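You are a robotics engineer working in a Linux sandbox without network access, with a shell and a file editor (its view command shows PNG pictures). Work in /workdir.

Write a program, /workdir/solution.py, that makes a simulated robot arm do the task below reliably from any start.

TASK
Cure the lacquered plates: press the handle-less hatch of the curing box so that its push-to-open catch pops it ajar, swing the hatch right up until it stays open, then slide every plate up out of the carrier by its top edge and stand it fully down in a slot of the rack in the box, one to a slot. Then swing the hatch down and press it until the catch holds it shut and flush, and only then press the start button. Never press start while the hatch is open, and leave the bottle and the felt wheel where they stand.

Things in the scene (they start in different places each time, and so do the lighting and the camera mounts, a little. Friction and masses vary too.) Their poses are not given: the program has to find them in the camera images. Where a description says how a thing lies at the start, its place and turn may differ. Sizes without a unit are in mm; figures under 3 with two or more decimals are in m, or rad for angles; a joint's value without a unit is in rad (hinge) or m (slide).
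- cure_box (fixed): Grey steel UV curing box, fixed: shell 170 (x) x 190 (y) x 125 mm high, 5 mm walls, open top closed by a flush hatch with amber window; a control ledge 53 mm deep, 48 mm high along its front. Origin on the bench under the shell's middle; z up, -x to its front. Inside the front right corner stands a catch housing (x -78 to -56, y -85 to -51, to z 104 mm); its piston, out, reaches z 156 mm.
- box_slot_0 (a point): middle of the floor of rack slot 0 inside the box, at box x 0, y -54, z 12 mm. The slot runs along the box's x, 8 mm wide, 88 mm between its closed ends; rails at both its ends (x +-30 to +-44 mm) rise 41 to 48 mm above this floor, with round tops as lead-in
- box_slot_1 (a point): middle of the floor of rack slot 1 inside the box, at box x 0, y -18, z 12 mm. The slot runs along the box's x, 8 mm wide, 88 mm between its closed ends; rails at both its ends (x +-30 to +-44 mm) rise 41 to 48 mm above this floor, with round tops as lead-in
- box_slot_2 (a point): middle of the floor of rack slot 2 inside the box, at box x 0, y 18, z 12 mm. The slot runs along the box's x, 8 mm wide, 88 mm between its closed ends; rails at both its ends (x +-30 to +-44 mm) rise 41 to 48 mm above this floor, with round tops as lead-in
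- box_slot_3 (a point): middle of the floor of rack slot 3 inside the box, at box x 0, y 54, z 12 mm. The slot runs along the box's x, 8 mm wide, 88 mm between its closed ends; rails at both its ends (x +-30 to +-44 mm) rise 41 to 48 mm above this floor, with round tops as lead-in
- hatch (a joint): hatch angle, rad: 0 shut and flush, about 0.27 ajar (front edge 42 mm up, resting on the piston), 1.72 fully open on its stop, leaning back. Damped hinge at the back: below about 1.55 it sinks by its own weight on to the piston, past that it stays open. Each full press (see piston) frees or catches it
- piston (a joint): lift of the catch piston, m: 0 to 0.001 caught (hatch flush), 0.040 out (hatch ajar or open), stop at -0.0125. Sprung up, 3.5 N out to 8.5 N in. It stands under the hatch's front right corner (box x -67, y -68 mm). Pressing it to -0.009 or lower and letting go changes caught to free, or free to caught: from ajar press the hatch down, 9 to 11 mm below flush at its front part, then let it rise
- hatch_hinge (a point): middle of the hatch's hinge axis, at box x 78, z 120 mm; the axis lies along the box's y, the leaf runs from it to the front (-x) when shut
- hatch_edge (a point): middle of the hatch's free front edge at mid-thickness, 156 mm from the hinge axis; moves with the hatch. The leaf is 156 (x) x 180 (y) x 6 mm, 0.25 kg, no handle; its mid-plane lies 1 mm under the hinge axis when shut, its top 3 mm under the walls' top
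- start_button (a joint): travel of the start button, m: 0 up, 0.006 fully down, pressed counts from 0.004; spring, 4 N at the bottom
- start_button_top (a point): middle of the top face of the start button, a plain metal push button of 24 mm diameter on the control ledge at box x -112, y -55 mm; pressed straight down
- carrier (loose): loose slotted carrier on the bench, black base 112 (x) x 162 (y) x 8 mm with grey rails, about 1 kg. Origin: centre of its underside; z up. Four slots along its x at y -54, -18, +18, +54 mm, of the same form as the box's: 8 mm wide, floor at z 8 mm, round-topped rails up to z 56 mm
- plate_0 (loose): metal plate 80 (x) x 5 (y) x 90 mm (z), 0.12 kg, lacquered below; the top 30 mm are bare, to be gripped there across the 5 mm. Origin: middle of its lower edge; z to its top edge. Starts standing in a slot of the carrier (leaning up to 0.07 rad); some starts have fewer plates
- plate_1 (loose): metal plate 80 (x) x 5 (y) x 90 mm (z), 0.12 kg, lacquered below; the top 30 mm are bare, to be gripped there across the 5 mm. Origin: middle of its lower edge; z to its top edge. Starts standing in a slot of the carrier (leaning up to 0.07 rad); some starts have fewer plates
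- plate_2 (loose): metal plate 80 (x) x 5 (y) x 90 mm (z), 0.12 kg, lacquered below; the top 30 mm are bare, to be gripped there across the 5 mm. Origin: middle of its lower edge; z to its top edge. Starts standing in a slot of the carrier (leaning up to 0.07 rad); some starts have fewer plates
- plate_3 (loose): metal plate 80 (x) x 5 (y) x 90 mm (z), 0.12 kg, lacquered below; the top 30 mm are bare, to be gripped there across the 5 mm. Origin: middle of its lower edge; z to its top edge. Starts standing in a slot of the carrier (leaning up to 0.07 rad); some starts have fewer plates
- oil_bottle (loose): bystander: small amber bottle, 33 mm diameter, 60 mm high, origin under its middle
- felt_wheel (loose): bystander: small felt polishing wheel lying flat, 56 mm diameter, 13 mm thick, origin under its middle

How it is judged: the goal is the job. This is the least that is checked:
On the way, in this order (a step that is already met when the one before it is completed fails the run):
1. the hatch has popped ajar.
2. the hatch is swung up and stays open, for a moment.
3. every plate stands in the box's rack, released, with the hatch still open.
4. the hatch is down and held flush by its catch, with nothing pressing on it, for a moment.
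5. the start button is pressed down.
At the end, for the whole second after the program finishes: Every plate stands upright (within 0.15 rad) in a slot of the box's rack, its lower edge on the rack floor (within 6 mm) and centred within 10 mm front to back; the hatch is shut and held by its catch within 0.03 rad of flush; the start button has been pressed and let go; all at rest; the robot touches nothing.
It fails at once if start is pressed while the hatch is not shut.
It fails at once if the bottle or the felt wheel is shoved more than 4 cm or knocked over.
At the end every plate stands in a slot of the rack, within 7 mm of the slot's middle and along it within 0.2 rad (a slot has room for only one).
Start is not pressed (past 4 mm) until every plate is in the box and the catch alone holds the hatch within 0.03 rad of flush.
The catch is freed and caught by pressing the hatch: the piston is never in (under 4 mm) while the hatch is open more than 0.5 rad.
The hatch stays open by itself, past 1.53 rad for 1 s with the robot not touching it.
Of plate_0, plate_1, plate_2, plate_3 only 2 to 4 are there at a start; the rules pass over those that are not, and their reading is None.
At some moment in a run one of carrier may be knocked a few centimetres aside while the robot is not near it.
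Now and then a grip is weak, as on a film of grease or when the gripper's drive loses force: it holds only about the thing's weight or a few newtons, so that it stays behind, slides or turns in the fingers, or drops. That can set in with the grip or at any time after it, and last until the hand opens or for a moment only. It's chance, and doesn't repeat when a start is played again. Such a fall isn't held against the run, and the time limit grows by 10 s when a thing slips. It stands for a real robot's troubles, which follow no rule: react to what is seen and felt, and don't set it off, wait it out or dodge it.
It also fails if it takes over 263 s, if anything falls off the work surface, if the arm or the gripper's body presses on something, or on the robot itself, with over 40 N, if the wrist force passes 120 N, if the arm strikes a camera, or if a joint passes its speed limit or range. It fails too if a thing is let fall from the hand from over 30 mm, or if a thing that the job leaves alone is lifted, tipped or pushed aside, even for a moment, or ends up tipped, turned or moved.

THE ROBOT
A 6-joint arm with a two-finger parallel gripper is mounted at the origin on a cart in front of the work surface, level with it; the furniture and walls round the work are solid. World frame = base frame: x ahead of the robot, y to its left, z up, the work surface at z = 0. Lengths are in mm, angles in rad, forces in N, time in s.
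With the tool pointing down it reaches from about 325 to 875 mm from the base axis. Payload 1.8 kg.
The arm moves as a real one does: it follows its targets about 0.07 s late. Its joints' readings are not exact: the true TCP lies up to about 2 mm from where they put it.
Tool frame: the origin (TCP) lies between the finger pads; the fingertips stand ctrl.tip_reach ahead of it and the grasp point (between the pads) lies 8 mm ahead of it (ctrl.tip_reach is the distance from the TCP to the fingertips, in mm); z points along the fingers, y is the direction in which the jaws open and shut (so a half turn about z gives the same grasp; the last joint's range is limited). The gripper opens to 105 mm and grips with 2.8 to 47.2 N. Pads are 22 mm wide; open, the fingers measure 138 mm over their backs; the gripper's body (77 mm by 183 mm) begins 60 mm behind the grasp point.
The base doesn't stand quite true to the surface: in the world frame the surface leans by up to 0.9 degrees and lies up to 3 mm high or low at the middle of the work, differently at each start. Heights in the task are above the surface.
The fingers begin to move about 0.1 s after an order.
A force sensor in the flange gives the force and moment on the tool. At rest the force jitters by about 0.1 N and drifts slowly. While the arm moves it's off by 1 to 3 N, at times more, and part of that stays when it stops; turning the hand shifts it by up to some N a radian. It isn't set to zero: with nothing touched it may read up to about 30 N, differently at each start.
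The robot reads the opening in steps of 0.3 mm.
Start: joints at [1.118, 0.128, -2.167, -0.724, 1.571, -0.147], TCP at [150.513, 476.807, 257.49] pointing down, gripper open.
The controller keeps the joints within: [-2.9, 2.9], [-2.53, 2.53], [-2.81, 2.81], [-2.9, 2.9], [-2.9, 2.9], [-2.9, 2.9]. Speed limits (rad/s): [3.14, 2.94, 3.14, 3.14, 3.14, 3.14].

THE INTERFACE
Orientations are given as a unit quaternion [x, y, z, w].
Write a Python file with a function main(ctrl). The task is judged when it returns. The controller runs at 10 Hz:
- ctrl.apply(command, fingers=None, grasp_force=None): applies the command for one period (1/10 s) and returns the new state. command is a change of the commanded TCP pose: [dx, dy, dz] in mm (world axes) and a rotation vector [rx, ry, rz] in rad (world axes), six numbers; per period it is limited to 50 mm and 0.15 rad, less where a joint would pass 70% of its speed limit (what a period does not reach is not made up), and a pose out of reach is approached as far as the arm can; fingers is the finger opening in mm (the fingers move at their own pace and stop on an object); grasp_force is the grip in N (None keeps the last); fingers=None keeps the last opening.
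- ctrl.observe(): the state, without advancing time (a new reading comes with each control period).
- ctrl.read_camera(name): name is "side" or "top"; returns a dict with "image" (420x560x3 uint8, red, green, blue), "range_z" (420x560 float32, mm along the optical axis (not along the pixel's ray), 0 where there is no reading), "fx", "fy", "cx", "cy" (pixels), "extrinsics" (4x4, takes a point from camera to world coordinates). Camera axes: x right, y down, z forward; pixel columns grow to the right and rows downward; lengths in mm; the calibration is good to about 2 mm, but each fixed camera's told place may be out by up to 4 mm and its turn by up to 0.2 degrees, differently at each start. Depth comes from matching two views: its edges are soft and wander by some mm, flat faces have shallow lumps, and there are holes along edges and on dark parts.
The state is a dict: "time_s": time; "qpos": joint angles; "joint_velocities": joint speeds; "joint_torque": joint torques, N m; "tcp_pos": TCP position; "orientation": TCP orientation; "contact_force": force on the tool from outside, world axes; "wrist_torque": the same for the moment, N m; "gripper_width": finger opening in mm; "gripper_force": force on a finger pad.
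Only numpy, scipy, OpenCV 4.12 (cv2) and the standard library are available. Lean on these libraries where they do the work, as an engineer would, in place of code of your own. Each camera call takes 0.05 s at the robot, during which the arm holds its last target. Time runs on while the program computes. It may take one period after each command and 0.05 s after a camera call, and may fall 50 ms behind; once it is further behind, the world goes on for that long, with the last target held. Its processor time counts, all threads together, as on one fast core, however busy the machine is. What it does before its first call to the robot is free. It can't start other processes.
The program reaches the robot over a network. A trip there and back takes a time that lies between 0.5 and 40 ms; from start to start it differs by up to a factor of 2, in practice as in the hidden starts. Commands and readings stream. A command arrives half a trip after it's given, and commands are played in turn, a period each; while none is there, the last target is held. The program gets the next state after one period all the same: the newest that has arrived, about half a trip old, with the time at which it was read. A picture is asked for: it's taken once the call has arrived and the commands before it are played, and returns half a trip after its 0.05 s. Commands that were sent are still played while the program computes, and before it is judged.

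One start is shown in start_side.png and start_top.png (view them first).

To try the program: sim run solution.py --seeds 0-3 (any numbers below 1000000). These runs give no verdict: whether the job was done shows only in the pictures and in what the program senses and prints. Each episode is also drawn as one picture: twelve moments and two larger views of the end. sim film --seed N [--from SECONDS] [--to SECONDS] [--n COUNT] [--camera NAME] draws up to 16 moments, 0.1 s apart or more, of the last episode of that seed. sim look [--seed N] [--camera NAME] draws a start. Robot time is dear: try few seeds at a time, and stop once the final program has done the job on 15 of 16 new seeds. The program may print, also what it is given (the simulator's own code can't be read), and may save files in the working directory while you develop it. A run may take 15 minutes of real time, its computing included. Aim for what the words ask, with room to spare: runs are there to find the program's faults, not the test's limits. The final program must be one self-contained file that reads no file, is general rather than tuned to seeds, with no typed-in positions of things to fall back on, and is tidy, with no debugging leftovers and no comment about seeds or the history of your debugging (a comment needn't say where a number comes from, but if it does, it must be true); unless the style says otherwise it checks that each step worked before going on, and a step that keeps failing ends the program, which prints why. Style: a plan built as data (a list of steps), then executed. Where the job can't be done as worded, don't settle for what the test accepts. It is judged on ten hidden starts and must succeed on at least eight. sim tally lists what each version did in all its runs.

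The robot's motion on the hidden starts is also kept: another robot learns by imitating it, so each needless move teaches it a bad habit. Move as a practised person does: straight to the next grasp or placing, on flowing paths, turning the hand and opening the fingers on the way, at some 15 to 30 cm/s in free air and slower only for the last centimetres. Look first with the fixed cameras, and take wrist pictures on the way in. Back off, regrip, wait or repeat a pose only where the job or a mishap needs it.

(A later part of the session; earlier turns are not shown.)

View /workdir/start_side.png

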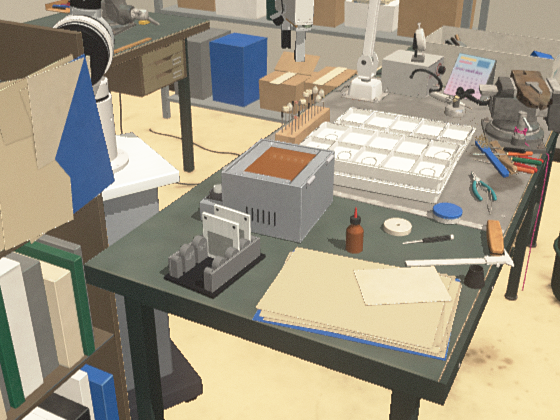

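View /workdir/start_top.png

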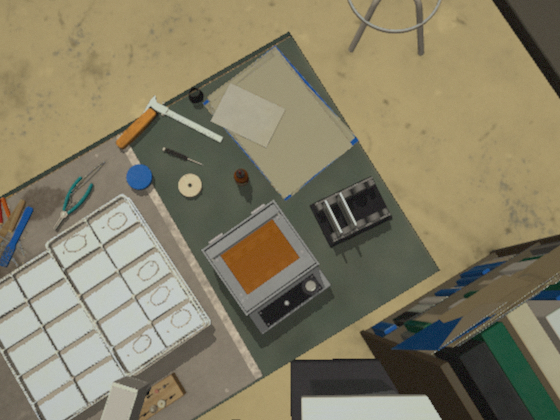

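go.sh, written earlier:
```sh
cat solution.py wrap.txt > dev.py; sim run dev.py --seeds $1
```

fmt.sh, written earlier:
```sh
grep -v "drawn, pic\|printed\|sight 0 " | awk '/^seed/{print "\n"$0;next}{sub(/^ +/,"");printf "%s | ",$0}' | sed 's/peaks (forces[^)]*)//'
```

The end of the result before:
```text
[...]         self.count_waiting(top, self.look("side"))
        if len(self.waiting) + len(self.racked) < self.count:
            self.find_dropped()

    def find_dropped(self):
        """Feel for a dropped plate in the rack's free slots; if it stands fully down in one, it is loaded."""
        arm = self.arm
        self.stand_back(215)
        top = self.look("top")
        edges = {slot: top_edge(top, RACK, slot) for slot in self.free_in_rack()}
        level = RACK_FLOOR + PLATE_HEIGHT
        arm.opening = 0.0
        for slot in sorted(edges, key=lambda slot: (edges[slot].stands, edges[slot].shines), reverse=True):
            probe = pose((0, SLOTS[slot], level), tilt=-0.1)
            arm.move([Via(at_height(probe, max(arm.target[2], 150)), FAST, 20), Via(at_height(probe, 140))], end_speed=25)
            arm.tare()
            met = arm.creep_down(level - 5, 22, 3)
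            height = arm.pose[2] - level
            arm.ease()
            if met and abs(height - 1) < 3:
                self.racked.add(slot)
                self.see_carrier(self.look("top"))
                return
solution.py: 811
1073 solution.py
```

```bash
cd /workdir && sed -n '740,$p' solution.py; awk 'length>120{print FILENAME": "FNR}' solution.py; cat go.sh fmt.sh
```

```bash
cd /workdir && sed -n '1,740p' solution.py | head -c 29000
```

```text
            for angle in np.linspace(STAYS_OPEN, AJAR + 0.15, 10):
                vias.append(Via(pose(leaf_point(angle, 140, LEAF_OVER, PRESS[1]) + [FINGER_HALF, 0, 0]), 200, 15))
            arm.move(vias, end_speed=150)
        arm.tare()
        if not arm.move([Via(raised(press, 38), 150, 10), Via(raised(press, -3), 80)], end_speed=20,
                        stop=lambda: arm.force[2] > 22):
            arm.ease()
            raise StepFailed("something is in the hatch's way")
        self.work_catch(attempt)
        over_button = pose(BUTTON) + [-2, 0, 6, 0, 0, 0]
        arm.move([Via(raised(arm.target, 14), 70), Via(raised(press, 28), FAST, 15),
                  Via(pose((BUTTON[0] - 6, BUTTON[1], HATCH_TOP + 28)), FAST, 25), Via(over_button)])
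        if hatch_angle(self.look("side")) > AJAR / 2:
            raise StepFailed("the catch does not hold the hatch")

    def press_start(self, attempt):
        arm = self.arm
        if attempt:
            arm.move([Via(at_height(arm.target, BUTTON[2] + 6))])
        arm.tare()
        arm.move([Via(at_height(arm.target, BUTTON[2] - 3), 35)], end_speed=10, stop=lambda: arm.force[2] > 7)
        bottomed = arm.creep_down(BUTTON[2] - 12, 8, 7) and arm.pose[2] < BUTTON[2] - 4
        arm.move([Via(raised(arm.target, 80))])
        if not bottomed:
            raise StepFailed("the start button did not go down")

    # ---- plates

    def total(self):
        return max(self.count, len(self.racked) + len(self.waiting))

    def next_is(self, number):
        """A test of whether the plate to be loaded next is the one of this number."""
        return lambda: len(self.racked) + 1 == number <= self.total()

    def unsure_of_plates(self):
        missing = self.total() - len(self.racked)
        return missing > len(self.waiting) or missing > 0 and not self.carrier_known

    def free_in_rack(self):
        return [slot for slot in range(len(SLOTS)) if slot not in self.racked]

    def holds_plate(self):
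        return abs(self.arm.width - PLATE_THICK) < 2

    def grip_is_weak(self):
        return self.arm.state["gripper_force"] < 0.6 * GRIP_FORCE

    def take_stock(self, attempt):
        """After a mishap, see where the carrier and the plates are."""
        self.stand_back(SLOTS[2])
        top = self.look("top")
        if not self.see_carrier(top):
            self.stand_back(215)
            top = self.look("top")
            if not self.see_carrier(top):
                raise StepFailed("the carrier is not to be seen")
        self.count_waiting(top, self.look("side"))
        if len(self.waiting) + len(self.racked) < self.count:
            self.find_dropped()

    def find_dropped(self):
        """Feel for a dropped plate in the rack's free slots; if it stands fully down in one, it is loaded."""
        arm = self.arm
        self.stand_back(215)
        top = self.look("top")
        edges = {slot: top_edge(top, RACK, slot) for slot in self.free_in_rack()}
        level = RACK_FLOOR + PLATE_HEIGHT
        arm.opening = 0.0
        for slot in sorted(edges, key=lambda slot: (edges[slot].stands, edges[slot].shines), reverse=True):
            probe = pose((0, SLOTS[slot], level), tilt=-0.1)
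            arm.move([Via(at_height(probe, max(arm.target[2], 150)), FAST, 20), Via(at_height(probe, 140))], end_speed=25)
            arm.tare()
            met = arm.creep_down(level - 5, 22, 3)
            height = arm.pose[2] - level
            arm.ease()
            if met and abs(height - 1) < 3:
                self.racked.add(slot)
                self.see_carrier(self.look("top"))
                return
            arm.move([Via(at_height(probe, 150), 150)])
            if met:
                break
        raise Hopeless("a dropped plate does not stand upright in any slot, and the hand cannot right it")

    def grip_tilt(self, point, yaw):
        """The tilt, in the plate's plane, that keeps the wrist off the furniture and the hand off the hatch."""
        to_world = self.arm.box
        corners = [(BODY_HALF[0], y, z) for y in np.linspace(-BODY_HALF[1], BODY_HALF[1], 9) for z in BODY_SPAN]

        def room(tilt):
            hand = Frame.of_hand(pose(point, yaw, tilt))
            wrist = to_world(hand((0, 0, WRIST_BACK)))
            swing = np.arctan2(wrist[1], wrist[0]) - np.arcsin(WRIST_SIDE / np.hypot(*wrist[:2]))
            housing = wrist + Frame.planar(0, 0, swing)((-WRIST_LINK * np.cos(tilt), -110, -WRIST_LINK * np.sin(tilt)))
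            wrist_room = self.furniture.query(to_world.inv()(housing))[0] - 45
            body = hand(corners)
            leaf = HINGE[0] + LEAF_UNDER + (body[:, 2] - HINGE[2]) * np.tan(OPEN - np.pi / 2)
            hatch_room = np.maximum(leaf - body[:, 0], np.abs(body[:, 1]) - LEAF_HALF).min()
            return min(wrist_room / 30, hatch_room / 15, 1.0)

        return max((-0.1, -0.15, -0.05, -0.2, 0.0, TILT_RANGE[0], 0.1, TILT_RANGE[1]), key=room)

    def entry_offset(self, slot):
        """Where across its slot the open jaws best pass over a plate that may lean, next to others that may."""
        top = self.waiting[slot].y
        offset = top - SLOTS[slot]
        for side in (1, -1):
            if slot + side in self.waiting:
                spare = abs(self.waiting[slot + side].y - top) - PLATE_THICK - FINGER_THICK
                offset -= side * max((JAW_GAP - PLATE_THICK - spare) / 2, 0)
        return offset

    def grip_plate(self, attempt):
        """Grip the waiting plate that is nearest to the box."""
        arm = self.arm
        self.carrier_known = False
        source = max(self.waiting, key=lambda slot: slot_frame(self.carrier, slot).pos[1])
        plate = slot_frame(self.carrier, source) @ Frame.at(self.waiting[source].x, 0, 0)
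        over_piston = (np.abs(plate.inv()(PISTON)[:2]) < np.add(BODY_HALF, 15)).all()
        depth = GRIP_DEPTH - 5 * over_piston
        tilt = self.grip_tilt(plate((0, 0, PLATE_HEIGHT - depth)), plate.yaw)
        x = depth / 2 * np.tan(tilt)        # puts the middle of the pads' hold straight above the plate's weight
        grip = pose(plate((x, 0, PLATE_HEIGHT - depth)), plate.yaw, tilt)
        entry = pose(plate((x, self.entry_offset(source), PLATE_HEIGHT)), plate.yaw, tilt)

        here = arm.target
        vias = [Via(raised(entry, 70), FAST, 45), Via(raised(entry, 22))]
        if apart(here, entry) < 12:
            vias = [Via(at_height(here, entry[2] + 22), 150, 5), Via(raised(entry, 20), SLOW)]
        elif here[2] < WALL_TOP:
            vias = [Via(raised(here, GRIP_DEPTH + 5), 150), Via(at_height(here, PISTON[2] + 12), FAST, 30)] + vias
        elif here[0] > 40 and here[1] > -LEAF_HALF:
            vias = [Via(here + [-45, -25, -5, 0, 0, 0], FAST, 40)] + vias
        arm.opening, arm.grip = JAW_GAP, GRIP_FORCE
        arm.move(vias, end_speed=SLOW)

        expected = self.plate_top(source)
        moved = sight_plate(self.look("side"), expected, 0, 30)[0].pos - self.side_bias - expected.pos
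        if np.linalg.norm(moved) > 5.5 and attempt < 3:
            raise SetBack("the plate is not where it was")
        arm.move([Via(raised(entry, 5), SLOW)], end_speed=SLOW)
        arm.line_up(2.0)
        arm.tare()
        if not arm.move([Via(raised(entry, -6), SLOW + 10, 5), Via(grip, SLOW + 10)], stop=lambda: arm.force[2] > 6):
            arm.ease()
            raise SetBack("the fingers met something")
        self.count = self.total()
        del self.waiting[source]
        self.close_on_plate(plate)

    def close_on_plate(self, plate):
        arm = self.arm
        arm.grip = GRIP_FORCE
        arm.set_jaws(0.0)
        if not self.holds_plate():
            raise SetBack("the fingers closed on nothing")
        hand = Frame.of_hand(arm.pose)
        self.held = hand.inv() @ plate @ Frame.at(0, plate.inv()(hand.pos)[1], 0)

    def seat_pose(self, plate):
        """The hand's pose that puts the held plate at the frame `plate`."""
        return (plate @ self.held.inv()).as_hand()

    def route(self, seat):
        """Vias that bring the held plate to just above the rails, over `seat`, clear of the piston and the hatch."""
        here = self.arm.target
        end = Via(raised(seat, RAIL_HEIGHT + 28))
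        vias = []
        if here[2] < WALL_TOP:
            vias += [Via(raised(here, 12), SLOW), Via(raised(here, 45), 150)]
        if here[2] < CARRY - 5:
            vias.append(Via(at_height(here, CARRY), FAST, 40))
        wall = -100
        if here[1] < wall - 15 < wall < seat[1]:
            crossing = here + (seat - here) * (wall - here[1]) / (seat[1] - here[1])
            vias.append(Via(np.r_[seat[0], wall, CARRY, seat[3], crossing[4:]], FAST, 35))
        return vias + [Via(at_height(seat, CARRY), FAST, 35), end]

    def carry_plate(self, attempt):
        """Carry the plate over its slot in the rack.  While the grip is weak, make for the nearest free slot."""
        arm = self.arm
        free = self.free_in_rack()
        self.slot = free[min(len(self.waiting), len(free) - 1)]
        for _ in range(6):
            if arm.move(self.route(self.seat_pose(slot_frame(RACK, self.slot))), SLOW, self.grip_is_weak):
                return
            if not self.holds_plate():
                raise SetBack("the plate slipped out of the fingers")
            print("The grip has gone weak.")
            arm.grip = HARD_GRIP
            ahead = arm.target + 0.1 * arm.velocity / METRIC
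            places = [(RACK, slot) for slot in free]
            places += [(self.carrier, slot) for slot in range(len(SLOTS)) if slot not in self.waiting]
            holder, slot = min(places, key=lambda place: apart(self.seat_pose(slot_frame(*place)), ahead))
            if holder is RACK:
                self.slot = slot
                seat = self.seat_pose(slot_frame(RACK, slot))
                arm.swerve(at_height(seat, arm.target[2]))
                arm.move([Via(at_height(seat, arm.target[2]), FAST, 12), Via(raised(seat, RAIL_HEIGHT + 28))],
                         SLOW, accel=HURRY)
                return
            self.back_into_carrier(slot)
        raise Hopeless("the grip keeps going weak")

    def back_into_carrier(self, slot):
        """Lower a slipping plate into a slot of the carrier, unless the grip recovers, and grip it again there."""
        arm = self.arm
        seat = self.seat_pose(slot_frame(self.carrier, slot))
        if apart(arm.target, seat) < 6 and arm.target[2] < seat[2] + RAIL_HEIGHT + GRIP_DEPTH:
            seat = at_height(arm.target, seat[2])
        plate = Frame.of_hand(seat) @ self.held
        level = at_height(seat, arm.target[2])
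        arm.swerve(level)
        arm.tare()
        arm.move([Via(level, FAST, 12), Via(at_height(seat, min(level[2], seat[2] + 40)), 200), Via(seat, 45)],
                 stop=lambda: not (self.holds_plate() and self.grip_is_weak()) or arm.force[2] > 8, accel=HURRY)
        arm.speed = 0.0
        if not self.holds_plate():
            if apart(arm.target, seat) < 3:
                self.waiting[slot] = TopEdge(self.carrier.inv()(plate.pos)[0], SLOTS[slot], True, True)
                self.carrier_known = True
            raise SetBack("the plate slipped out of the fingers")
        if self.grip_is_weak():
            arm.set_jaws(JAW_GAP)
            arm.move([Via(seat, SLOW)])
            self.close_on_plate(plate)

    def check_held(self, always):
        """See how the plate hangs in the fingers and allow for it if it has slid or turned (True).

        A slight turn is only made up for by a shift: the slot has room for it, and a
        loosely held plate would swing back if the hand turned.
        """
        if not self.holds_plate():
            raise SetBack("the plate slipped out of the fingers")
        shot = self.look("side")
        seen, match = sight_plate(shot, Frame.of_hand(shot.hand) @ self.held, 0.4, 30)
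        dx, _, dz, _, turn, _ = ((Frame.of_hand(shot.hand) @ self.held).inv() @ seen).as_hand()
        if match < 0.25:
            return False
        swung = turn * (PAD_HEIGHT - dz)
        if not always and abs(dx - swung) < 5:
            dx = swung      # the plate has only turned about the pads, and the turn is seen better than the shift
        if not always and abs(dx) < 2:
            self.held = self.held @ Frame.at(0, 0, dz if dz < -1.5 else 0)
            return False
        self.held = self.held @ Frame.at(dx, 0, dz - PLATE_HALF * abs(turn))
        if abs(turn) > 0.1:
            tilt = self.seat_pose(RACK)[4]
            made_up = tilt - np.clip(tilt - turn, *TILT_RANGE)
            self.held = turned(self.held @ Frame.at(0, 0, PLATE_HALF * abs(made_up)), made_up, 0)
        return True

    def sticks_up(self, plate):
        """Whether the side camera sees something above the top edge of a plate standing at `plate`."""
        points = plate(lattice(np.arange(-36, -20, 2), 0, PLATE_HEIGHT + np.arange(12, 25, 2)))
        return np.mean(np.abs(self.look("side").beyond(points)) < 15) > 0.6

    def seat_plate(self, attempt):
        """Lower the plate until it is felt to stand on the rack's floor, and let go."""
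        arm = self.arm
        plate = slot_frame(RACK, self.slot)
        if attempt and self.holds_plate():
            arm.move([Via(at_height(arm.target, self.seat_pose(plate)[2] + RAIL_HEIGHT + 32), 120)])
            arm.hold(2)
        speed = 40 if self.check_held(always=attempt > 0) else SLOW + 15
        seat = self.seat_pose(plate @ Frame.at(-DESCENT_DRIFT, 0, 0))
        arm.move([Via(raised(seat, RAIL_HEIGHT + 5), SLOW + 15)], min(speed, SLOW), stop=lambda: not self.holds_plate())
        if self.holds_plate():
            arm.line_up(2.0)
            arm.tare()
            arm.move([Via(raised(seat, 2.5), speed)], end_speed=20, give=(4, 4, np.inf),
                     stop=lambda: arm.force[2] > 10 or not self.holds_plate())
        felt = self.holds_plate() and arm.creep_down(seat[2] - 6, 14, 3)
        if not self.holds_plate():
            arm.ease()
            raise SetBack("the plate slipped out of the fingers")
        if arm.pose[2] > seat[2] + GRIP_DEPTH - 3:
            arm.ease()
            raise StepFailed("the plate met something")
        if not felt and self.sticks_up(plate):
            raise Hopeless("the plate has ridden up in the fingers instead of entering its slot")
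        arm.opening = JAW_GAP
        arm.ease()
        arm.set_jaws(JAW_GAP)
        self.racked.add(self.slot)
        self.see_carrier(self.look("top"))


# --------------------------------------------------------------------------- the plan

Step = namedtuple("Step", "name action needed redo tries", defaults=(None, None, 3))


def build_plan(job):
    """The steps in order.  One is passed over unless `needed()`; after a SetBack the plan resumes at `redo`."""
    plan = [Step("find the box and the carrier", job.survey),
            Step("press the hatch", job.press_hatch),
            Step("find the hand in the top picture", job.find_hand, lambda: not job.hand_found),
            Step("let the hatch pop ajar", job.release_hatch, redo="press the hatch"),
            Step("swing the hatch up", job.raise_hatch)]
    for number in range(1, len(SLOTS) + 1):
        find = f"find plate {number}"
        plan += [Step(find, job.take_stock, job.unsure_of_plates),
                 Step(f"grip plate {number}", job.grip_plate, job.next_is(number), find, 6),
                 Step(f"carry plate {number}", job.carry_plate, job.next_is(number), find, 5),
                 Step(f"seat plate {number}", job.seat_plate, job.next_is(number), find, 4)]
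    return plan + [Step("shut the hatch", job.shut_hatch), Step("press start", job.press_start)]


def execute(plan):
    names = [step.name for step in plan]
    failures = dict.fromkeys(names, 0)
    index = 0
    while index < len(plan):
        step = plan[index]
        try:
            if step.needed is None or step.needed():
                step.action(failures[step.name])
            index += 1
        except StepFailed as why:
            failures[step.name] += 1
            if isinstance(why, Hopeless) or failures[step.name] >= step.tries:
                print(f"Stopping: could not {step.name}: {why}.")
                return
            print(f"Could not {step.name} yet: {why}.")
            if isinstance(why, SetBack):
                index = names.index(step.redo)
    print("The plates are in the box, the hatch is shut and start has been pressed.")


def main(ctrl):
    execute(build_plan(Job(ctrl)))
solution.py: 811
cat solution.py wrap.txt > dev.py; sim run dev.py --seeds $1
grep -v "drawn, pic\|printed\|sight 0 " | awk '/^seed/{print "\n"$0;next}{sub(/^ +/,"");printf "%s | ",$0}' | sed 's/peaks (forces[^)]*)//'
```

```text
"""Load lacquered plates into a UV curing box and start it.

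Everything is worked out in the box's frame (mm, rad).  A hand pose is
(x, y, z, yaw, tilt, roll) of the point between the fingertips: with all angles
zero the fingers point down and the jaws open along the box's y; a positive tilt
swings the fingertips towards +x.
"""
from collections import namedtuple
from functools import cached_property

import cv2
import numpy as np
from scipy.ndimage import gaussian_filter1d
from scipy.optimize import least_squares
from scipy.spatial import cKDTree
from scipy.spatial.transform import Rotation

cv2.setNumThreads(1)

# Curing box
WALL_TOP, HATCH_TOP = 125.0, 122.0
HINGE = np.array([78.0, 0.0, 120.0])
LEAF_LENGTH, LEAF_HALF = 156.0, 90.0
LEAF_OVER, LEAF_UNDER = 2.0, -4.0       # the leaf's faces, measured from the hinge axis
AJAR, STAYS_OPEN, OPEN = 0.27, 1.55, 1.72
WINDOW = (-49.8, 52.1, 67.7)            # front edge, back edge, half width
BUTTON = (-112.0, -55.0, 69.0)
PISTON = (-67.0, -68.0, 156.0)
RACK_FLOOR = 12.0

# Carrier, slots and plates
CARRIER_HALF, CARRIER_FLOOR = (56.0, 81.0), 8.0
SLOTS, RAIL_HEIGHT = (-54.0, -18.0, 18.0, 54.0), 48.0
PLATE_HALF, PLATE_HEIGHT, PLATE_THICK = 40.0, 90.0, 5.0
LACQUER = (28.0, 8.0, 56.0)             # half width, lower and upper edge of the dark patch
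HOLES = (32.0, 82.0, 3.0)               # x, z and radius of the two holes

# Hand and arm
FINGER_HALF, FINGER_THICK = 11.0, 15.0
BODY_HALF = (22.2, 91.6)
BODY_SPAN = (71.0, 174.0)               # the hand's body, measured back from the fingertips
WRIST_BACK, WRIST_LINK, WRIST_SIDE = 216.0, 204.0, 73.0
JAW_GAP, GRIP_FORCE, HARD_GRIP = 19.0, 25.0, 47.0

# Motion
DT, EXPOSURE = 0.1, 0.05
FAST, SLOW = 280.0, 65.0
ACCEL, HURRY = 800.0, 2000.0
METRIC = np.array([1, 1, 1, 200, 480, 250.0])   # mm of path that one unit of each axis counts for
COMPLIANCE = 0.08                       # mm yielded per period and newton
PRESS = (-56.0, -20.0, HATCH_TOP)       # where the fingertips press the shut hatch
PRESS_DEPTH = 9.7
HOOK_TILT, HOOK_GAP = 0.48, 5.5
GRIP_DEPTH = 25.0                       # fingertips below the plate's top edge
HANG = PLATE_HEIGHT - GRIP_DEPTH        # plate's lower edge below the fingertips
PAD_HEIGHT = HANG + GRIP_DEPTH / 2      # middle of the pads' hold above the plate's lower edge
DESCENT_DRIFT = 1.0                     # a slowly descending hand runs this far ahead in x
TILT_RANGE = (-0.25, 0.2)               # tilts with which the hand fits into the open box
CARRY = WALL_TOP + PLATE_HEIGHT + 1     # fingertip height at which even a slipping plate clears the wall


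class StepFailed(Exception):
    """A step did not have its effect."""


class SetBack(StepFailed):
    """What an earlier step should have brought about is missing or has come undone."""


class Hopeless(StepFailed):
    """Trying again would not help."""


class Frame:
    """A rigid transform that takes points from its own axes to its parent's."""

    def __init__(self, rot, pos):
        self.rot, self.pos = np.asarray(rot, float), np.asarray(pos, float)

    @classmethod
    def planar(cls, x, y, yaw):
        c, s = np.cos(yaw), np.sin(yaw)
        return cls([[c, -s, 0], [s, c, 0], [0, 0, 1]], [x, y, 0])

    @classmethod
    def at(cls, x, y, z):
        return cls(np.eye(3), [x, y, z])

    @classmethod
    def of_hand(cls, hand):
        """Axes at the fingertips, with z pointing back up the fingers."""
        return cls(Rotation.from_euler("ZYX", [hand[3], -hand[4], hand[5]]).as_matrix(), hand[:3])

    @property
    def yaw(self):
        return np.arctan2(self.rot[1, 0], self.rot[0, 0])

    def as_hand(self):
        yaw, pitch, roll = Rotation.from_matrix(self.rot).as_euler("ZYX")
        return pose(self.pos, yaw, -pitch, roll)

    def __call__(self, points):
        return np.asarray(points, float) @ self.rot.T + self.pos

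    def __matmul__(self, other):
        return Frame(self.rot @ other.rot, self(other.pos))

    def inv(self):
        return Frame(self.rot.T, -self.pos @ self.rot)


def pose(point, yaw=0.0, tilt=0.0, roll=0.0):
    return np.array([*point, yaw, tilt, roll], float)


def raised(hand, dz):
    return hand + [0, 0, dz, 0, 0, 0]


def at_height(hand, z):
    return np.r_[hand[:2], z, hand[3:]]


def apart(hand, other):
    """Distance between two poses as seen from above."""
    return np.hypot(*(hand - other)[:2])


def leaf_point(angle, radius, offset, y=0.0):
    """A point of the hatch: `radius` out from the hinge, `offset` towards its outer face."""
    c, s = np.cos(angle), np.sin(angle)
    return HINGE + np.stack(np.broadcast_arrays(offset * s - radius * c, y, offset * c + radius * s), -1)


# --------------------------------------------------------------------------- seeing

class Shot:
    """One picture with depth; `eye` and `hand` are the camera's and the hand's pose when it was taken."""

    def __init__(self, reading, frame=None):
        self.image, self.depth = reading["image"], reading["range_z"]
        self.focal = np.array([reading["fx"], reading["fy"]])
        self.centre = np.array([reading["cx"], reading["cy"]])
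        told = np.asarray(reading["extrinsics"])
        self.eye = Frame(told[:3, :3], told[:3, 3])
        if frame is not None:
            self.eye = frame.inv() @ self.eye
        self.hand = None

    @cached_property
    def grey(self):
        return cv2.transform(self.image.astype(np.float32), np.float32([[1, 1, 1]]) / 3)

    @cached_property
    def amber(self):
        return cv2.transform(self.image.astype(np.float32), np.float32([[1, 0, -1]]))

    @cached_property
    def green(self):
        """Share of green in the colour, which shadows hardly change."""
        return cv2.transform(self.image.astype(np.float32), np.float32([[-0.5, 1, -0.5]])) / (self.grey + 20)

    def cloud(self):
        """The point seen by each pixel; NaN where there is no reading."""
        rows, cols = np.indices(self.depth.shape)
        z = np.where(self.depth > 0, self.depth, np.nan)
        rays = (np.dstack([cols, rows]) - self.centre) / self.focal
        return self.eye(np.dstack([rays * z[..., None], z]))

    def project(self, points):
        local = self.eye.inv()(points)
        return local[..., :2] / local[..., 2:] * self.focal + self.centre

    def sample(self, channel, points, how=cv2.INTER_LINEAR):
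        """A channel's values where the points appear in the picture."""
        pixels = self.project(points).astype(np.float32)
        flat = pixels.reshape(-1, pixels.shape[-2], 2)
        return cv2.remap(channel, flat, None, how).reshape(pixels.shape[:-1])

    def beyond(self, points):
        """How far behind each point the seen surface lies; NaN where there is no reading."""
        seen = self.sample(self.depth, points, cv2.INTER_NEAREST)
        return np.where(seen > 0, seen, np.nan) - self.eye.inv()(points)[..., 2]


def peak(values, positions):
    """Position of the largest value, between samples."""
    k = int(np.argmax(values[1:-1])) + 1
    a, b, c = values[k - 1:k + 2]
    part = np.clip(0.5 * (a - c) / min(a - 2 * b + c, -1e-9), -1, 1)
    return positions[k] + part * (positions[1] - positions[0])


def edge(start, end, outward, pieces):
    """A straight model edge, cut into pieces that are each looked for on their own."""
    cuts = np.linspace(start, end, pieces + 1)
    return [(a, b, np.array(outward, float)) for a, b in zip(cuts, cuts[1:])]


def fit_outline(shot, channel, frame, edges, search, reaches=(3, 3)):
    """Slide and turn `frame` in its own plane until its edges lie where `channel` falls off.

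    The outline is first shifted as a whole by up to `search`; then each piece of it
    looks for its edge within each of `reaches`.  Returns the frame and the distance
    between model and picture that three quarters of the pieces stay within.
    """
    starts, ends, normals = (np.array(part) for part in zip(*edges))
    along = np.linspace(starts, ends, 12, axis=1)
    middles = along.mean(1)
    effect = np.c_[normals[:, :2], middles[:, 0] * normals[:, 1] - middles[:, 1] * normals[:, 0]]

    def falls(reach):
        across = np.arange(-reach, reach + 0.1, 0.5)
        points = along[:, :, None] + across[:, None] * normals[:, None, None]
        profiles = shot.sample(channel, frame(points)).mean(1)
        return across, -gaussian_filter1d(profiles, 2, order=1, mode="nearest")

    across, strength = falls(search)
    votes = np.sqrt(strength.clip(0))
    shift = [peak(votes[side > 0.5].sum(0) + votes[side < -0.5].sum(0)[::-1], across) for side in normals.T[:2]]
    frame = frame @ Frame.planar(*shift, 0)
    for reach in reaches:
        across, strength = falls(reach)
        offsets = np.array([peak(fall, across) for fall in strength])
        fit = least_squares(lambda x: effect @ x - offsets, np.zeros(3), lambda x: effect.copy(),
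                            loss="soft_l1", f_scale=0.5, x_scale=[1, 1, 0.02], ftol=1e-3)
        frame = frame @ Frame.planar(*fit.x)
    return frame, np.percentile(np.abs(fit.fun), 75)


def blobs(mask, least):
    """Masks of the connected regions with at least `least` pixels, largest first."""
    _, labels, stats, _ = cv2.connectedComponentsWithStats(mask.astype(np.uint8))
    sizes = stats[1:, cv2.CC_STAT_AREA]
    return [labels == k + 1 for k in np.argsort(-sizes) if sizes[k] >= least]


def rectangle(points):
    """Frame of the points' bounding rectangle, x along its short side, and its (short, long) size."""
    centre, size, degrees = cv2.minAreaRect(points[:, :2].astype(np.float32))
    yaw = np.radians(degrees) + (np.pi / 2 if size[0] > size[1] else 0)
    return Frame.planar(*centre, (yaw + np.pi / 2) % np.pi - np.pi / 2), np.sort(size)


def window_edges():
    front, back, half = WINDOW
    z = HATCH_TOP
    return (edge((front, -60, z), (front, 60, z), (-1, 0, 0), 4) + edge((back, -60, z), (back, 60, z), (1, 0, 0), 4)
            + edge((-42, half, z), (44, half, z), (0, 1, 0), 3) + edge((-42, -half, z), (44, -half, z), (0, -1, 0), 3))


def find_box(shot):
    """The shut box's frame in the world, from its amber window and the plane of the bench mat."""
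    cloud = shot.cloud()
    hue, saturation, _ = cv2.split(cv2.cvtColor(shot.image, cv2.COLOR_RGB2HSV))
    amber = (hue > 3) & (hue < 23) & (saturation > 90) & (np.abs(cloud[..., 2] - HATCH_TOP) < 20)
    for blob in blobs(amber, 1000):
        window, size = rectangle(cloud[blob])
        if np.abs(size - [WINDOW[1] - WINDOW[0], 2 * WINDOW[2]]).max() < 15:
            break
    else:
        raise StepFailed("the box's window is not to be seen")

    around = cloud - window.pos
    bench = (np.abs(cloud[..., 2]) < 16) & (np.hypot(around[..., 0], around[..., 1]) < 450)
    mat = cv2.erode((bench & (cv2.blur(shot.green, (5, 5)) > 0.05) & (hue > 30)).astype(np.uint8), np.ones((5, 5))) > 0
    points = around[mat][::3]
    terms = np.c_[points[:, :2], np.ones(len(points))]
    slope = least_squares(lambda c: terms @ c - points[:, 2], np.zeros(3), lambda c: terms.copy(),
                          loss="soft_l1", f_scale=2.0, x_scale=[0.01, 0.01, 1], ftol=1e-4).x
    lean = Rotation.from_rotvec([slope[1], -slope[0], 0]).as_matrix()
    box = Frame(lean @ window.rot, cloud[blob].mean(0) - lean[:, 2] * HATCH_TOP)

    ledge = np.array([[(-112, y, 48) for y in range(-40, 70, 5)]], float)
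    misses = [np.nanmedian(np.abs(shot.beyond(box(ledge * [side, side, 1])))) for side in (1, -1)]
    if misses[1] < misses[0]:
        box = box @ Frame.planar(0, 0, np.pi)
    box, miss = fit_outline(shot, shot.amber, box, window_edges(), 10, (6, 3))
    if miss > 1.5:
        raise StepFailed("the box's window does not fit its outline")
    return box


def lattice(xs, ys, zs):
    """Points of a plane lattice: rows follow the first coordinate given as an array, columns the second."""
    axes = [np.asarray(axis, float) for axis in (xs, ys, zs)]
    first = next(k for k, axis in enumerate(axes) if axis.ndim)
    axes[first] = axes[first][:, None]
    return np.stack(np.broadcast_arrays(*axes), -1)


def find_carrier(shot, near=None):
    """The carrier's frame, or None if it is not in plain view; `near` is where it was last seen."""
    cell = 4.0
    centre, span, yaws = (np.zeros(3), 480, np.arange(-np.pi / 2, np.pi / 2, 0.1)) if near is None else \
        (near.pos, 220, near.yaw + np.arange(-0.6, 0.61, 0.075))
    xs, ys = (middle + np.arange(-span, span + 1, cell) for middle in centre[:2])
    points = lattice(xs, ys, 50)
    height = 50 - shot.beyond(points)
    standing = np.float32((height > 30) & (height < 105))
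    standing[(np.abs(points[..., 0] + 25) < 120) & (np.abs(points[..., 1]) < 103)] = 0
    best = []
    for yaw in yaws:
        x, y, _ = np.abs(Frame.planar(0, 0, -yaw)(lattice(*[np.arange(-104, 105, cell)] * 2, 0))).transpose(2, 0, 1)
        rails = (x > 31) & (x < 49) & (y < 73)
        surround = (x < 68) & (y < 92) & ((x > 54) | (y > 78))
        between = (x < 22) & (y < 78)
        pattern = rails / rails.sum() - surround / surround.sum() - 0.3 * between / between.sum()
        scores = cv2.matchTemplate(standing, pattern.astype(np.float32), cv2.TM_CCORR)
        _, score, _, (col, row) = cv2.minMaxLoc(scores)
        best.append((score, xs[row] + 104, ys[col] + 104, yaw))
    hx, hy = np.subtract(CARRIER_HALF, 0.9)     # the mat's colour bleeds a little over the dark base
    outline = (edge((hx, -70, CARRIER_FLOOR), (hx, 70, CARRIER_FLOOR), (1, 0, 0), 4)
               + edge((-hx, -70, 0), (-hx, 70, 0), (-1, 0, 0), 4)
               + edge((-48, hy, 0), (48, hy, 0), (0, 1, 0), 3)
               + edge((-48, -hy, CARRIER_FLOOR), (48, -hy, CARRIER_FLOOR), (0, -1, 0), 3))
    score, *place = max(best)
    carrier, miss = fit_outline(shot, -shot.green, Frame.planar(*place), outline, 12, (7, 4))
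    return carrier if score > 0.25 and miss < 1.5 else None


TopEdge = namedtuple("TopEdge", "x y shines stands")


def top_edge(shot, holder, slot):
    """Seen from above: where a plate's top edge is in a slot, and what speaks for there being one.

    `holder` is the frame of the carrier's or the rack's floor.  Depth at times misses so
    thin an edge and a shadow can dull it, so the two signs are given apart.
    """
    xs, ys = np.arange(-52, 52.1, 0.5), np.arange(-9, 9.1, 0.5) + SLOTS[slot]
    middle = np.abs(xs) < 20
    points = holder(lattice(xs, ys, PLATE_HEIGHT))
    grey = shot.sample(shot.grey, points)
    profile = gaussian_filter1d(np.median(grey[middle], axis=0), 3, mode="nearest")
    y = peak(profile, ys)
    line = np.abs(ys - y) < 1.6
    crest = np.argmax(profile)
    flanks = profile[:crest + 1].min(), profile[crest:].min()
    gaps = shot.beyond(points[middle][:, line])
    rise = gaussian_filter1d(grey[:, line].mean(1), 2, order=1, mode="nearest")
    length = int(4 * PLATE_HALF)
    return TopEdge(peak(rise[:-length] - rise[length:], xs[:-length] + PLATE_HALF), y,
                   bool(profile[crest] > max(2.0 * min(flanks), 1.25 * max(flanks))), bool(np.mean(gaps > 72) < 0.6))


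def face_pattern(cell):
    """The edges of a plate's face, as a correlation kernel for `face_edges`."""
    _, x, z = np.broadcast_arrays(0, np.arange(-45, 45.1, cell), np.arange(-4.5, 94.6, cell)[:, None])

    def patch(inside):
        soft = cv2.GaussianBlur(np.float32(np.clip(inside / cell + 0.5, 0, 1)), (0, 0), 0.7)
        return np.dstack(np.gradient(soft))

    lacquer = patch(np.minimum(LACQUER[0] - np.abs(x), np.minimum(z - LACQUER[1], LACQUER[2] - z)))
    holes = patch(HOLES[2] - np.hypot(np.abs(x) - HOLES[0], z - HOLES[1]))
    outline = patch(np.minimum(PLATE_HALF - np.abs(x), np.minimum(z, PLATE_HEIGHT - z)))
    pattern = np.dstack([-lacquer - 3 * holes, 0.4 * np.abs(outline)])
    return np.float32(pattern / np.abs(pattern).sum())


def face_edges(grey, visible):
    """Signed and unsigned brightness steps of a picture, strong ones capped and hidden ones left out."""
    steps = np.clip(np.dstack(np.gradient(np.log(grey + 10))) / 0.07, -1, 1) * visible[..., None]
    return np.float32(np.dstack([steps, np.abs(steps)]))


def turned(plate, angle, height):
    """A plate's frame turned in its own plane about the point `height` up its middle line."""
    return plate @ Frame.of_hand(pose((0, 0, height), tilt=angle)) @ Frame.at(0, 0, -height)


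def sight_plate(shot, plate, turn, reach):
    """Look for a plate's face in its own plane, within `turn` and `reach` of the frame `plate`.

    Returns the frame that matches best and the strength of the match.
    """
    cell = 1.5
    pattern = face_pattern(cell)
    margin = cell * round(reach / cell)
    xs, zs = np.arange(-45 - margin, 45.1 + margin, cell), np.arange(-4.5 - margin, 94.6 + margin, cell)
    face = np.sign(plate.inv()(shot.eye.pos)[1]) * PLATE_THICK / 2
    grid = lattice(xs, face, zs).transpose(1, 0, 2)
    shifts = np.arange(-margin, margin + 0.1, cell)

    def match(angle):
        trial = turned(plate, angle, PAD_HEIGHT)
        points = trial(grid)
        edges = face_edges(shot.sample(shot.grey, points), ~(shot.beyond(points) < -22))
        scores = cv2.matchTemplate(edges, pattern, cv2.TM_CCORR)
        _, score, _, (col, row) = cv2.minMaxLoc(scores)
        return trial @ Frame.at(peak(scores[row], shifts), 0, peak(scores[:, col], shifts)), score

    if not turn:
        return match(0.0)
    angles = np.arange(-turn, turn + 0.01, 0.04)
    return match(peak(np.array([match(angle)[1] for angle in angles]), angles))


def hatch_angle(shot):
    """The hatch angle that best explains the side camera's depth."""
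    angles = np.arange(0, OPEN + 0.01, 0.02)
    radius, y = (part.ravel() for part in np.meshgrid(np.linspace(70, 145, 8), np.linspace(-75, 75, 12)))
    gaps = np.abs(shot.beyond(leaf_point(angles[:, None], radius, LEAF_OVER, y)))
    return angles[np.argmin(np.fmin(gaps, 20).mean(1))]


def hand_offset(shot):
    """How far the top camera sees the hand from where the joints put it, or None."""
    hx, hy = BODY_HALF
    z = BODY_SPAN[1]
    outline = []
    for side in (1, -1):
        outline += edge((-16, side * hy, z), (16, side * hy, z), (0, side, 0), 2)
        for face in (1, -1):
            outline += edge((face * hx, side * 50, z), (face * hx, side * 85, z), (face, 0, 0), 2)
    told = Frame.of_hand(shot.hand)
    seen, miss = fit_outline(shot, shot.grey, told, outline, 14)
    return seen.pos - told.pos if miss < 1.3 else None


# --------------------------------------------------------------------------- moving

Via = namedtuple("Via", "pose speed blend", defaults=(FAST, 0.0))


def timed_path(start, vias, start_speed, end_speed, accel):
    """Poses, one a period, along the vias with rounded corners and bounded acceleration."""
    corners = [start * METRIC] + [via.pose * METRIC for via in vias]
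    points, limits = [corners[0]], [vias[0].speed]
    for k, via in enumerate(vias, 1):
        here = corners[k]
        curve = [here]
        if k < len(vias) and via.blend:
            back, ahead = points[-1] - here, corners[k + 1] - here
            share = 1.0 if k + 1 == len(vias) else 0.5
            cut = min(via.blend, np.linalg.norm(back), share * np.linalg.norm(ahead))
            u = np.linspace(0, 1, max(int(cut), 3))[:, None]
            curve = here + cut * ((1 - u) ** 2 * back / (np.linalg.norm(back) + 1e-9)
                                  + u ** 2 * ahead / (np.linalg.norm(ahead) + 1e-9))
        count = max(int(np.linalg.norm(curve[0] - points[-1]) / 2), 2)
        for point in [*np.linspace(points[-1], curve[0], count + 1)[1:], *curve[1:]]:
            if np.linalg.norm(point - points[-1]) > 1e-3:
                points.append(point)
                limits.append(via.speed)
    points, speed = np.array(points), np.array(limits, float)
    if len(points) < 3:
        return [vias[-1].pose]
    steps = np.diff(points, axis=0)
    lengths = np.linalg.norm(steps, axis=1)
    bends = np.linalg.norm(np.diff(steps / lengths[:, None], axis=0), axis=1) * 2 / (lengths[1:] + lengths[:-1])
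    speed[1:-1] = np.minimum(speed[1:-1], np.sqrt(1.5 * accel / (bends + 1e-9)))
    speed[0], speed[-1] = start_speed, end_speed
    gain = 2 * accel * np.r_[0, np.cumsum(lengths)]
    speed = np.sqrt(np.minimum(np.minimum.accumulate(speed ** 2 - gain) + gain,
                               np.minimum.accumulate((speed ** 2 + gain)[::-1])[::-1] - gain).clip(0))
    times = np.r_[0, np.cumsum(2 * lengths / (speed[1:] + speed[:-1]))]
    ticks = np.linspace(0, times[-1], max(int(times[-1] / DT + 0.7), 1) + 1)[1:]
    return np.stack([np.interp(ticks, times, axis) for axis in points.T], -1) / METRIC


class Arm:
    """Commands and readings of the robot, in the box's frame."""

    FLIP = np.diag([1.0, -1.0, -1.0])

    def __init__(self, ctrl, box):
        self.ctrl, self.box = ctrl, box
        self.state = ctrl.observe()
        self.target = self.pose
        self.velocity, self.speed = np.zeros(6), 0.0
        self.opening, self.grip = None, GRIP_FORCE
        self.tare()

    @property
    def pose(self):
        rot = Rotation.from_quat(self.state["orientation"]).as_matrix()
        tip = self.state["tcp_pos"] + rot[:, 2] * self.ctrl.tip_reach
        return (self.box.inv() @ Frame(rot @ self.FLIP, tip)).as_hand()

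    @property
    def force(self):
        return (self.state["contact_force"] - self.zero) @ self.box.rot

    @property
    def width(self):
        return self.state["gripper_width"]

    def tare(self):
        self.zero = np.array(self.state["contact_force"])

    def correct(self, offset):
        """Take note that the hand really is `offset` from where it was thought to be."""
        self.box = Frame(self.box.rot, self.box(-offset))
        self.target = self.target + np.r_[offset, 0, 0, 0]

    def step(self, target):
        old, new = (self.box @ Frame.of_hand(hand) for hand in (self.target, target))
        tcp = (0, 0, self.ctrl.tip_reach)
        command = np.r_[new(tcp) - old(tcp), Rotation.from_matrix(new.rot @ old.rot.T).as_rotvec()]
        self.state = self.ctrl.apply(command, fingers=self.opening, grasp_force=self.grip)
        self.velocity = (target - self.target) * METRIC / DT
        self.speed = np.linalg.norm(self.velocity)
        self.target = np.array(target)

    def hold(self, periods):
        for _ in range(periods):
            self.step(self.target)

    def move(self, vias, end_speed=0.0, stop=None, give=None, accel=ACCEL):
        """Follow the vias; returns False if `stop()` cut the move short.

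        `give` holds, per axis, the force above which the path yields to what it touches.
        """
        yielded = np.zeros(6)
        for target in timed_path(self.target, vias, self.speed, end_speed, accel):
            if give is not None:
                force = self.force
                yielded[:3] += np.clip(COMPLIANCE * (force - np.clip(force, -np.array(give), give)), -3, 3)
            self.step(target + yielded)
            if stop and stop():
                return False
        self.speed = end_speed
        return True

    def line_up(self, tolerance):
        """Let the hand come over its target before it goes on down."""
        speed = self.speed
        for _ in range(8):
            if apart(self.pose, self.target) < tolerance:
                self.speed = speed
                return
            self.hold(1)
        self.target = self.pose
        raise StepFailed("the arm did not reach its target")

    def creep_down(self, lowest, speed, force):
        """Creep down until something pushes back with `force` (True) or the hand is at `lowest` (False)."""
        drop = speed * DT
        while self.force[2] < force and self.target[2] > lowest - 8:
            drop = min(speed * DT, self.pose[2] - drop - lowest)    # the last drop has yet to show in the pose
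            if drop < 0.2:
                break
            self.step(raised(self.target, -drop))
        self.speed = 0.0
        return self.force[2] >= force

    def swerve(self, towards):
        """Keep only as much of the present speed as already leads towards a pose."""
        way = (towards - self.target) * METRIC
        self.speed = max(self.velocity @ way / (np.linalg.norm(way) + 1e-9), 0.0)

    def ease(self):
        """Take the pressure off what the hand rests on."""
        self.step(np.r_[self.target[:2], self.pose[2], self.target[3:]])
        self.speed = 0.0

    def set_jaws(self, opening):
        """Open or shut the fingers and wait until they are there or hold something."""
        self.opening = opening
        for period in range(12):
            before = self.width
            self.hold(1)
            arrived = abs(self.width - opening) < 6 if opening else self.state["gripper_force"] > GRIP_FORCE / 2
            if arrived or (period > 1 and abs(self.width - before) < 0.5):
                return


# --------------------------------------------------------------------------- the job

def hook_pose(angle, tilt, depth, gap=0.0):
    """The hand with the front of its fingers `gap` from the hatch's lower edge and their tips `depth` past it."""
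    along, front = np.array([np.sin(tilt), 0, -np.cos(tilt)]), np.array([np.cos(tilt), 0, np.sin(tilt)])
    lip = leaf_point(angle, LEAF_LENGTH, LEAF_UNDER, PRESS[1])
    return pose(lip + depth * along - (FINGER_HALF + gap) * front, tilt=tilt)


def slot_frame(holder, slot):
    """Frame of a plate that stands upright in the middle of a slot."""
    return holder @ Frame.at(0, SLOTS[slot], 0)


RACK = Frame.at(0, 0, RACK_FLOOR)


class Job:
    """What is known about the scene, and the actions that the plan's steps name.

    An action is told how often it has failed before, and raises StepFailed if it does again.
    """

    def __init__(self, ctrl):
        self.ctrl = ctrl
        self.arm = None
        self.box_for = {}           # per camera: the box's frame as that camera sees it
        self.side_bias = None       # where the side camera sees the carrier's plates, from where they are
        self.furniture = None       # tall things round the work
        self.carrier = None         # frame of the carrier's floor
        self.carrier_known = False  # nothing has happened to the carrier since it was last seen
        self.count = 0              # plates in all
        self.waiting = {}           # carrier slot: top edge of its plate
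        self.racked = set()         # rack slots that hold a plate
        self.held = None            # frame of the gripped plate in the hand's axes
        self.slot = None            # rack slot that the gripped plate is bound for
        self.touched = self.hand_found = False

    # ---- looking

    def look(self, name):
        arm = self.arm
        start, before = arm.state["time_s"], arm.pose
        shot = Shot(self.ctrl.read_camera(name), self.box_for[name])
        arm.state = self.ctrl.observe()
        share = 1 - EXPOSURE / max(arm.state["time_s"] - start, EXPOSURE)
        shot.hand = before + share * (arm.pose - before)
        return shot

    def survey(self, attempt):
        top, side = self.ctrl.read_camera("top"), self.ctrl.read_camera("side")
        box = find_box(Shot(top))
        view = Shot(side)
        self.box_for = {"top": box, "side": fit_outline(view, view.amber, box, window_edges(), 28, (6, 4))[0]}
        top, side = Shot(top, box), Shot(side, self.box_for["side"])
        if not self.see_carrier(top):
            raise StepFailed("the carrier is not to be seen")
        self.count_waiting(top, side)
        if not self.waiting:
            raise StepFailed("there are no plates in the carrier")
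        self.count = len(self.waiting)
        plates = [self.plate_top(slot) for slot in self.waiting]
        self.side_bias = np.median([sight_plate(side, plate, 0, 9)[0].pos - plate.pos for plate in plates], axis=0)
        cloud = top.cloud()[::2, ::2]
        self.furniture = cKDTree(cloud[cloud[..., 2] > 200])
        self.arm = Arm(self.ctrl, box)

    def plate_top(self, slot):
        """Frame of an upright plate whose top edge is where that of a waiting plate was seen."""
        return self.carrier @ Frame.at(self.waiting[slot].x, self.waiting[slot].y, 0)

    def see_carrier(self, top):
        """Bring the places of the carrier and its plates up to date; False if it is hidden."""
        carrier = find_carrier(top, self.carrier)
        self.carrier_known = carrier is not None
        if self.carrier_known:
            self.carrier = carrier @ Frame.at(0, 0, CARRIER_FLOOR)
            edges = {slot: top_edge(top, self.carrier, slot) for slot in range(len(SLOTS))}
            self.waiting = {slot: edge for slot, edge in edges.items()
                            if slot in self.waiting or edge.shines and edge.stands}
        return self.carrier_known

    def count_waiting(self, top, side):
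        """Decide afresh which slots of the carrier hold a plate, by two signs out of three."""
        self.wait
```

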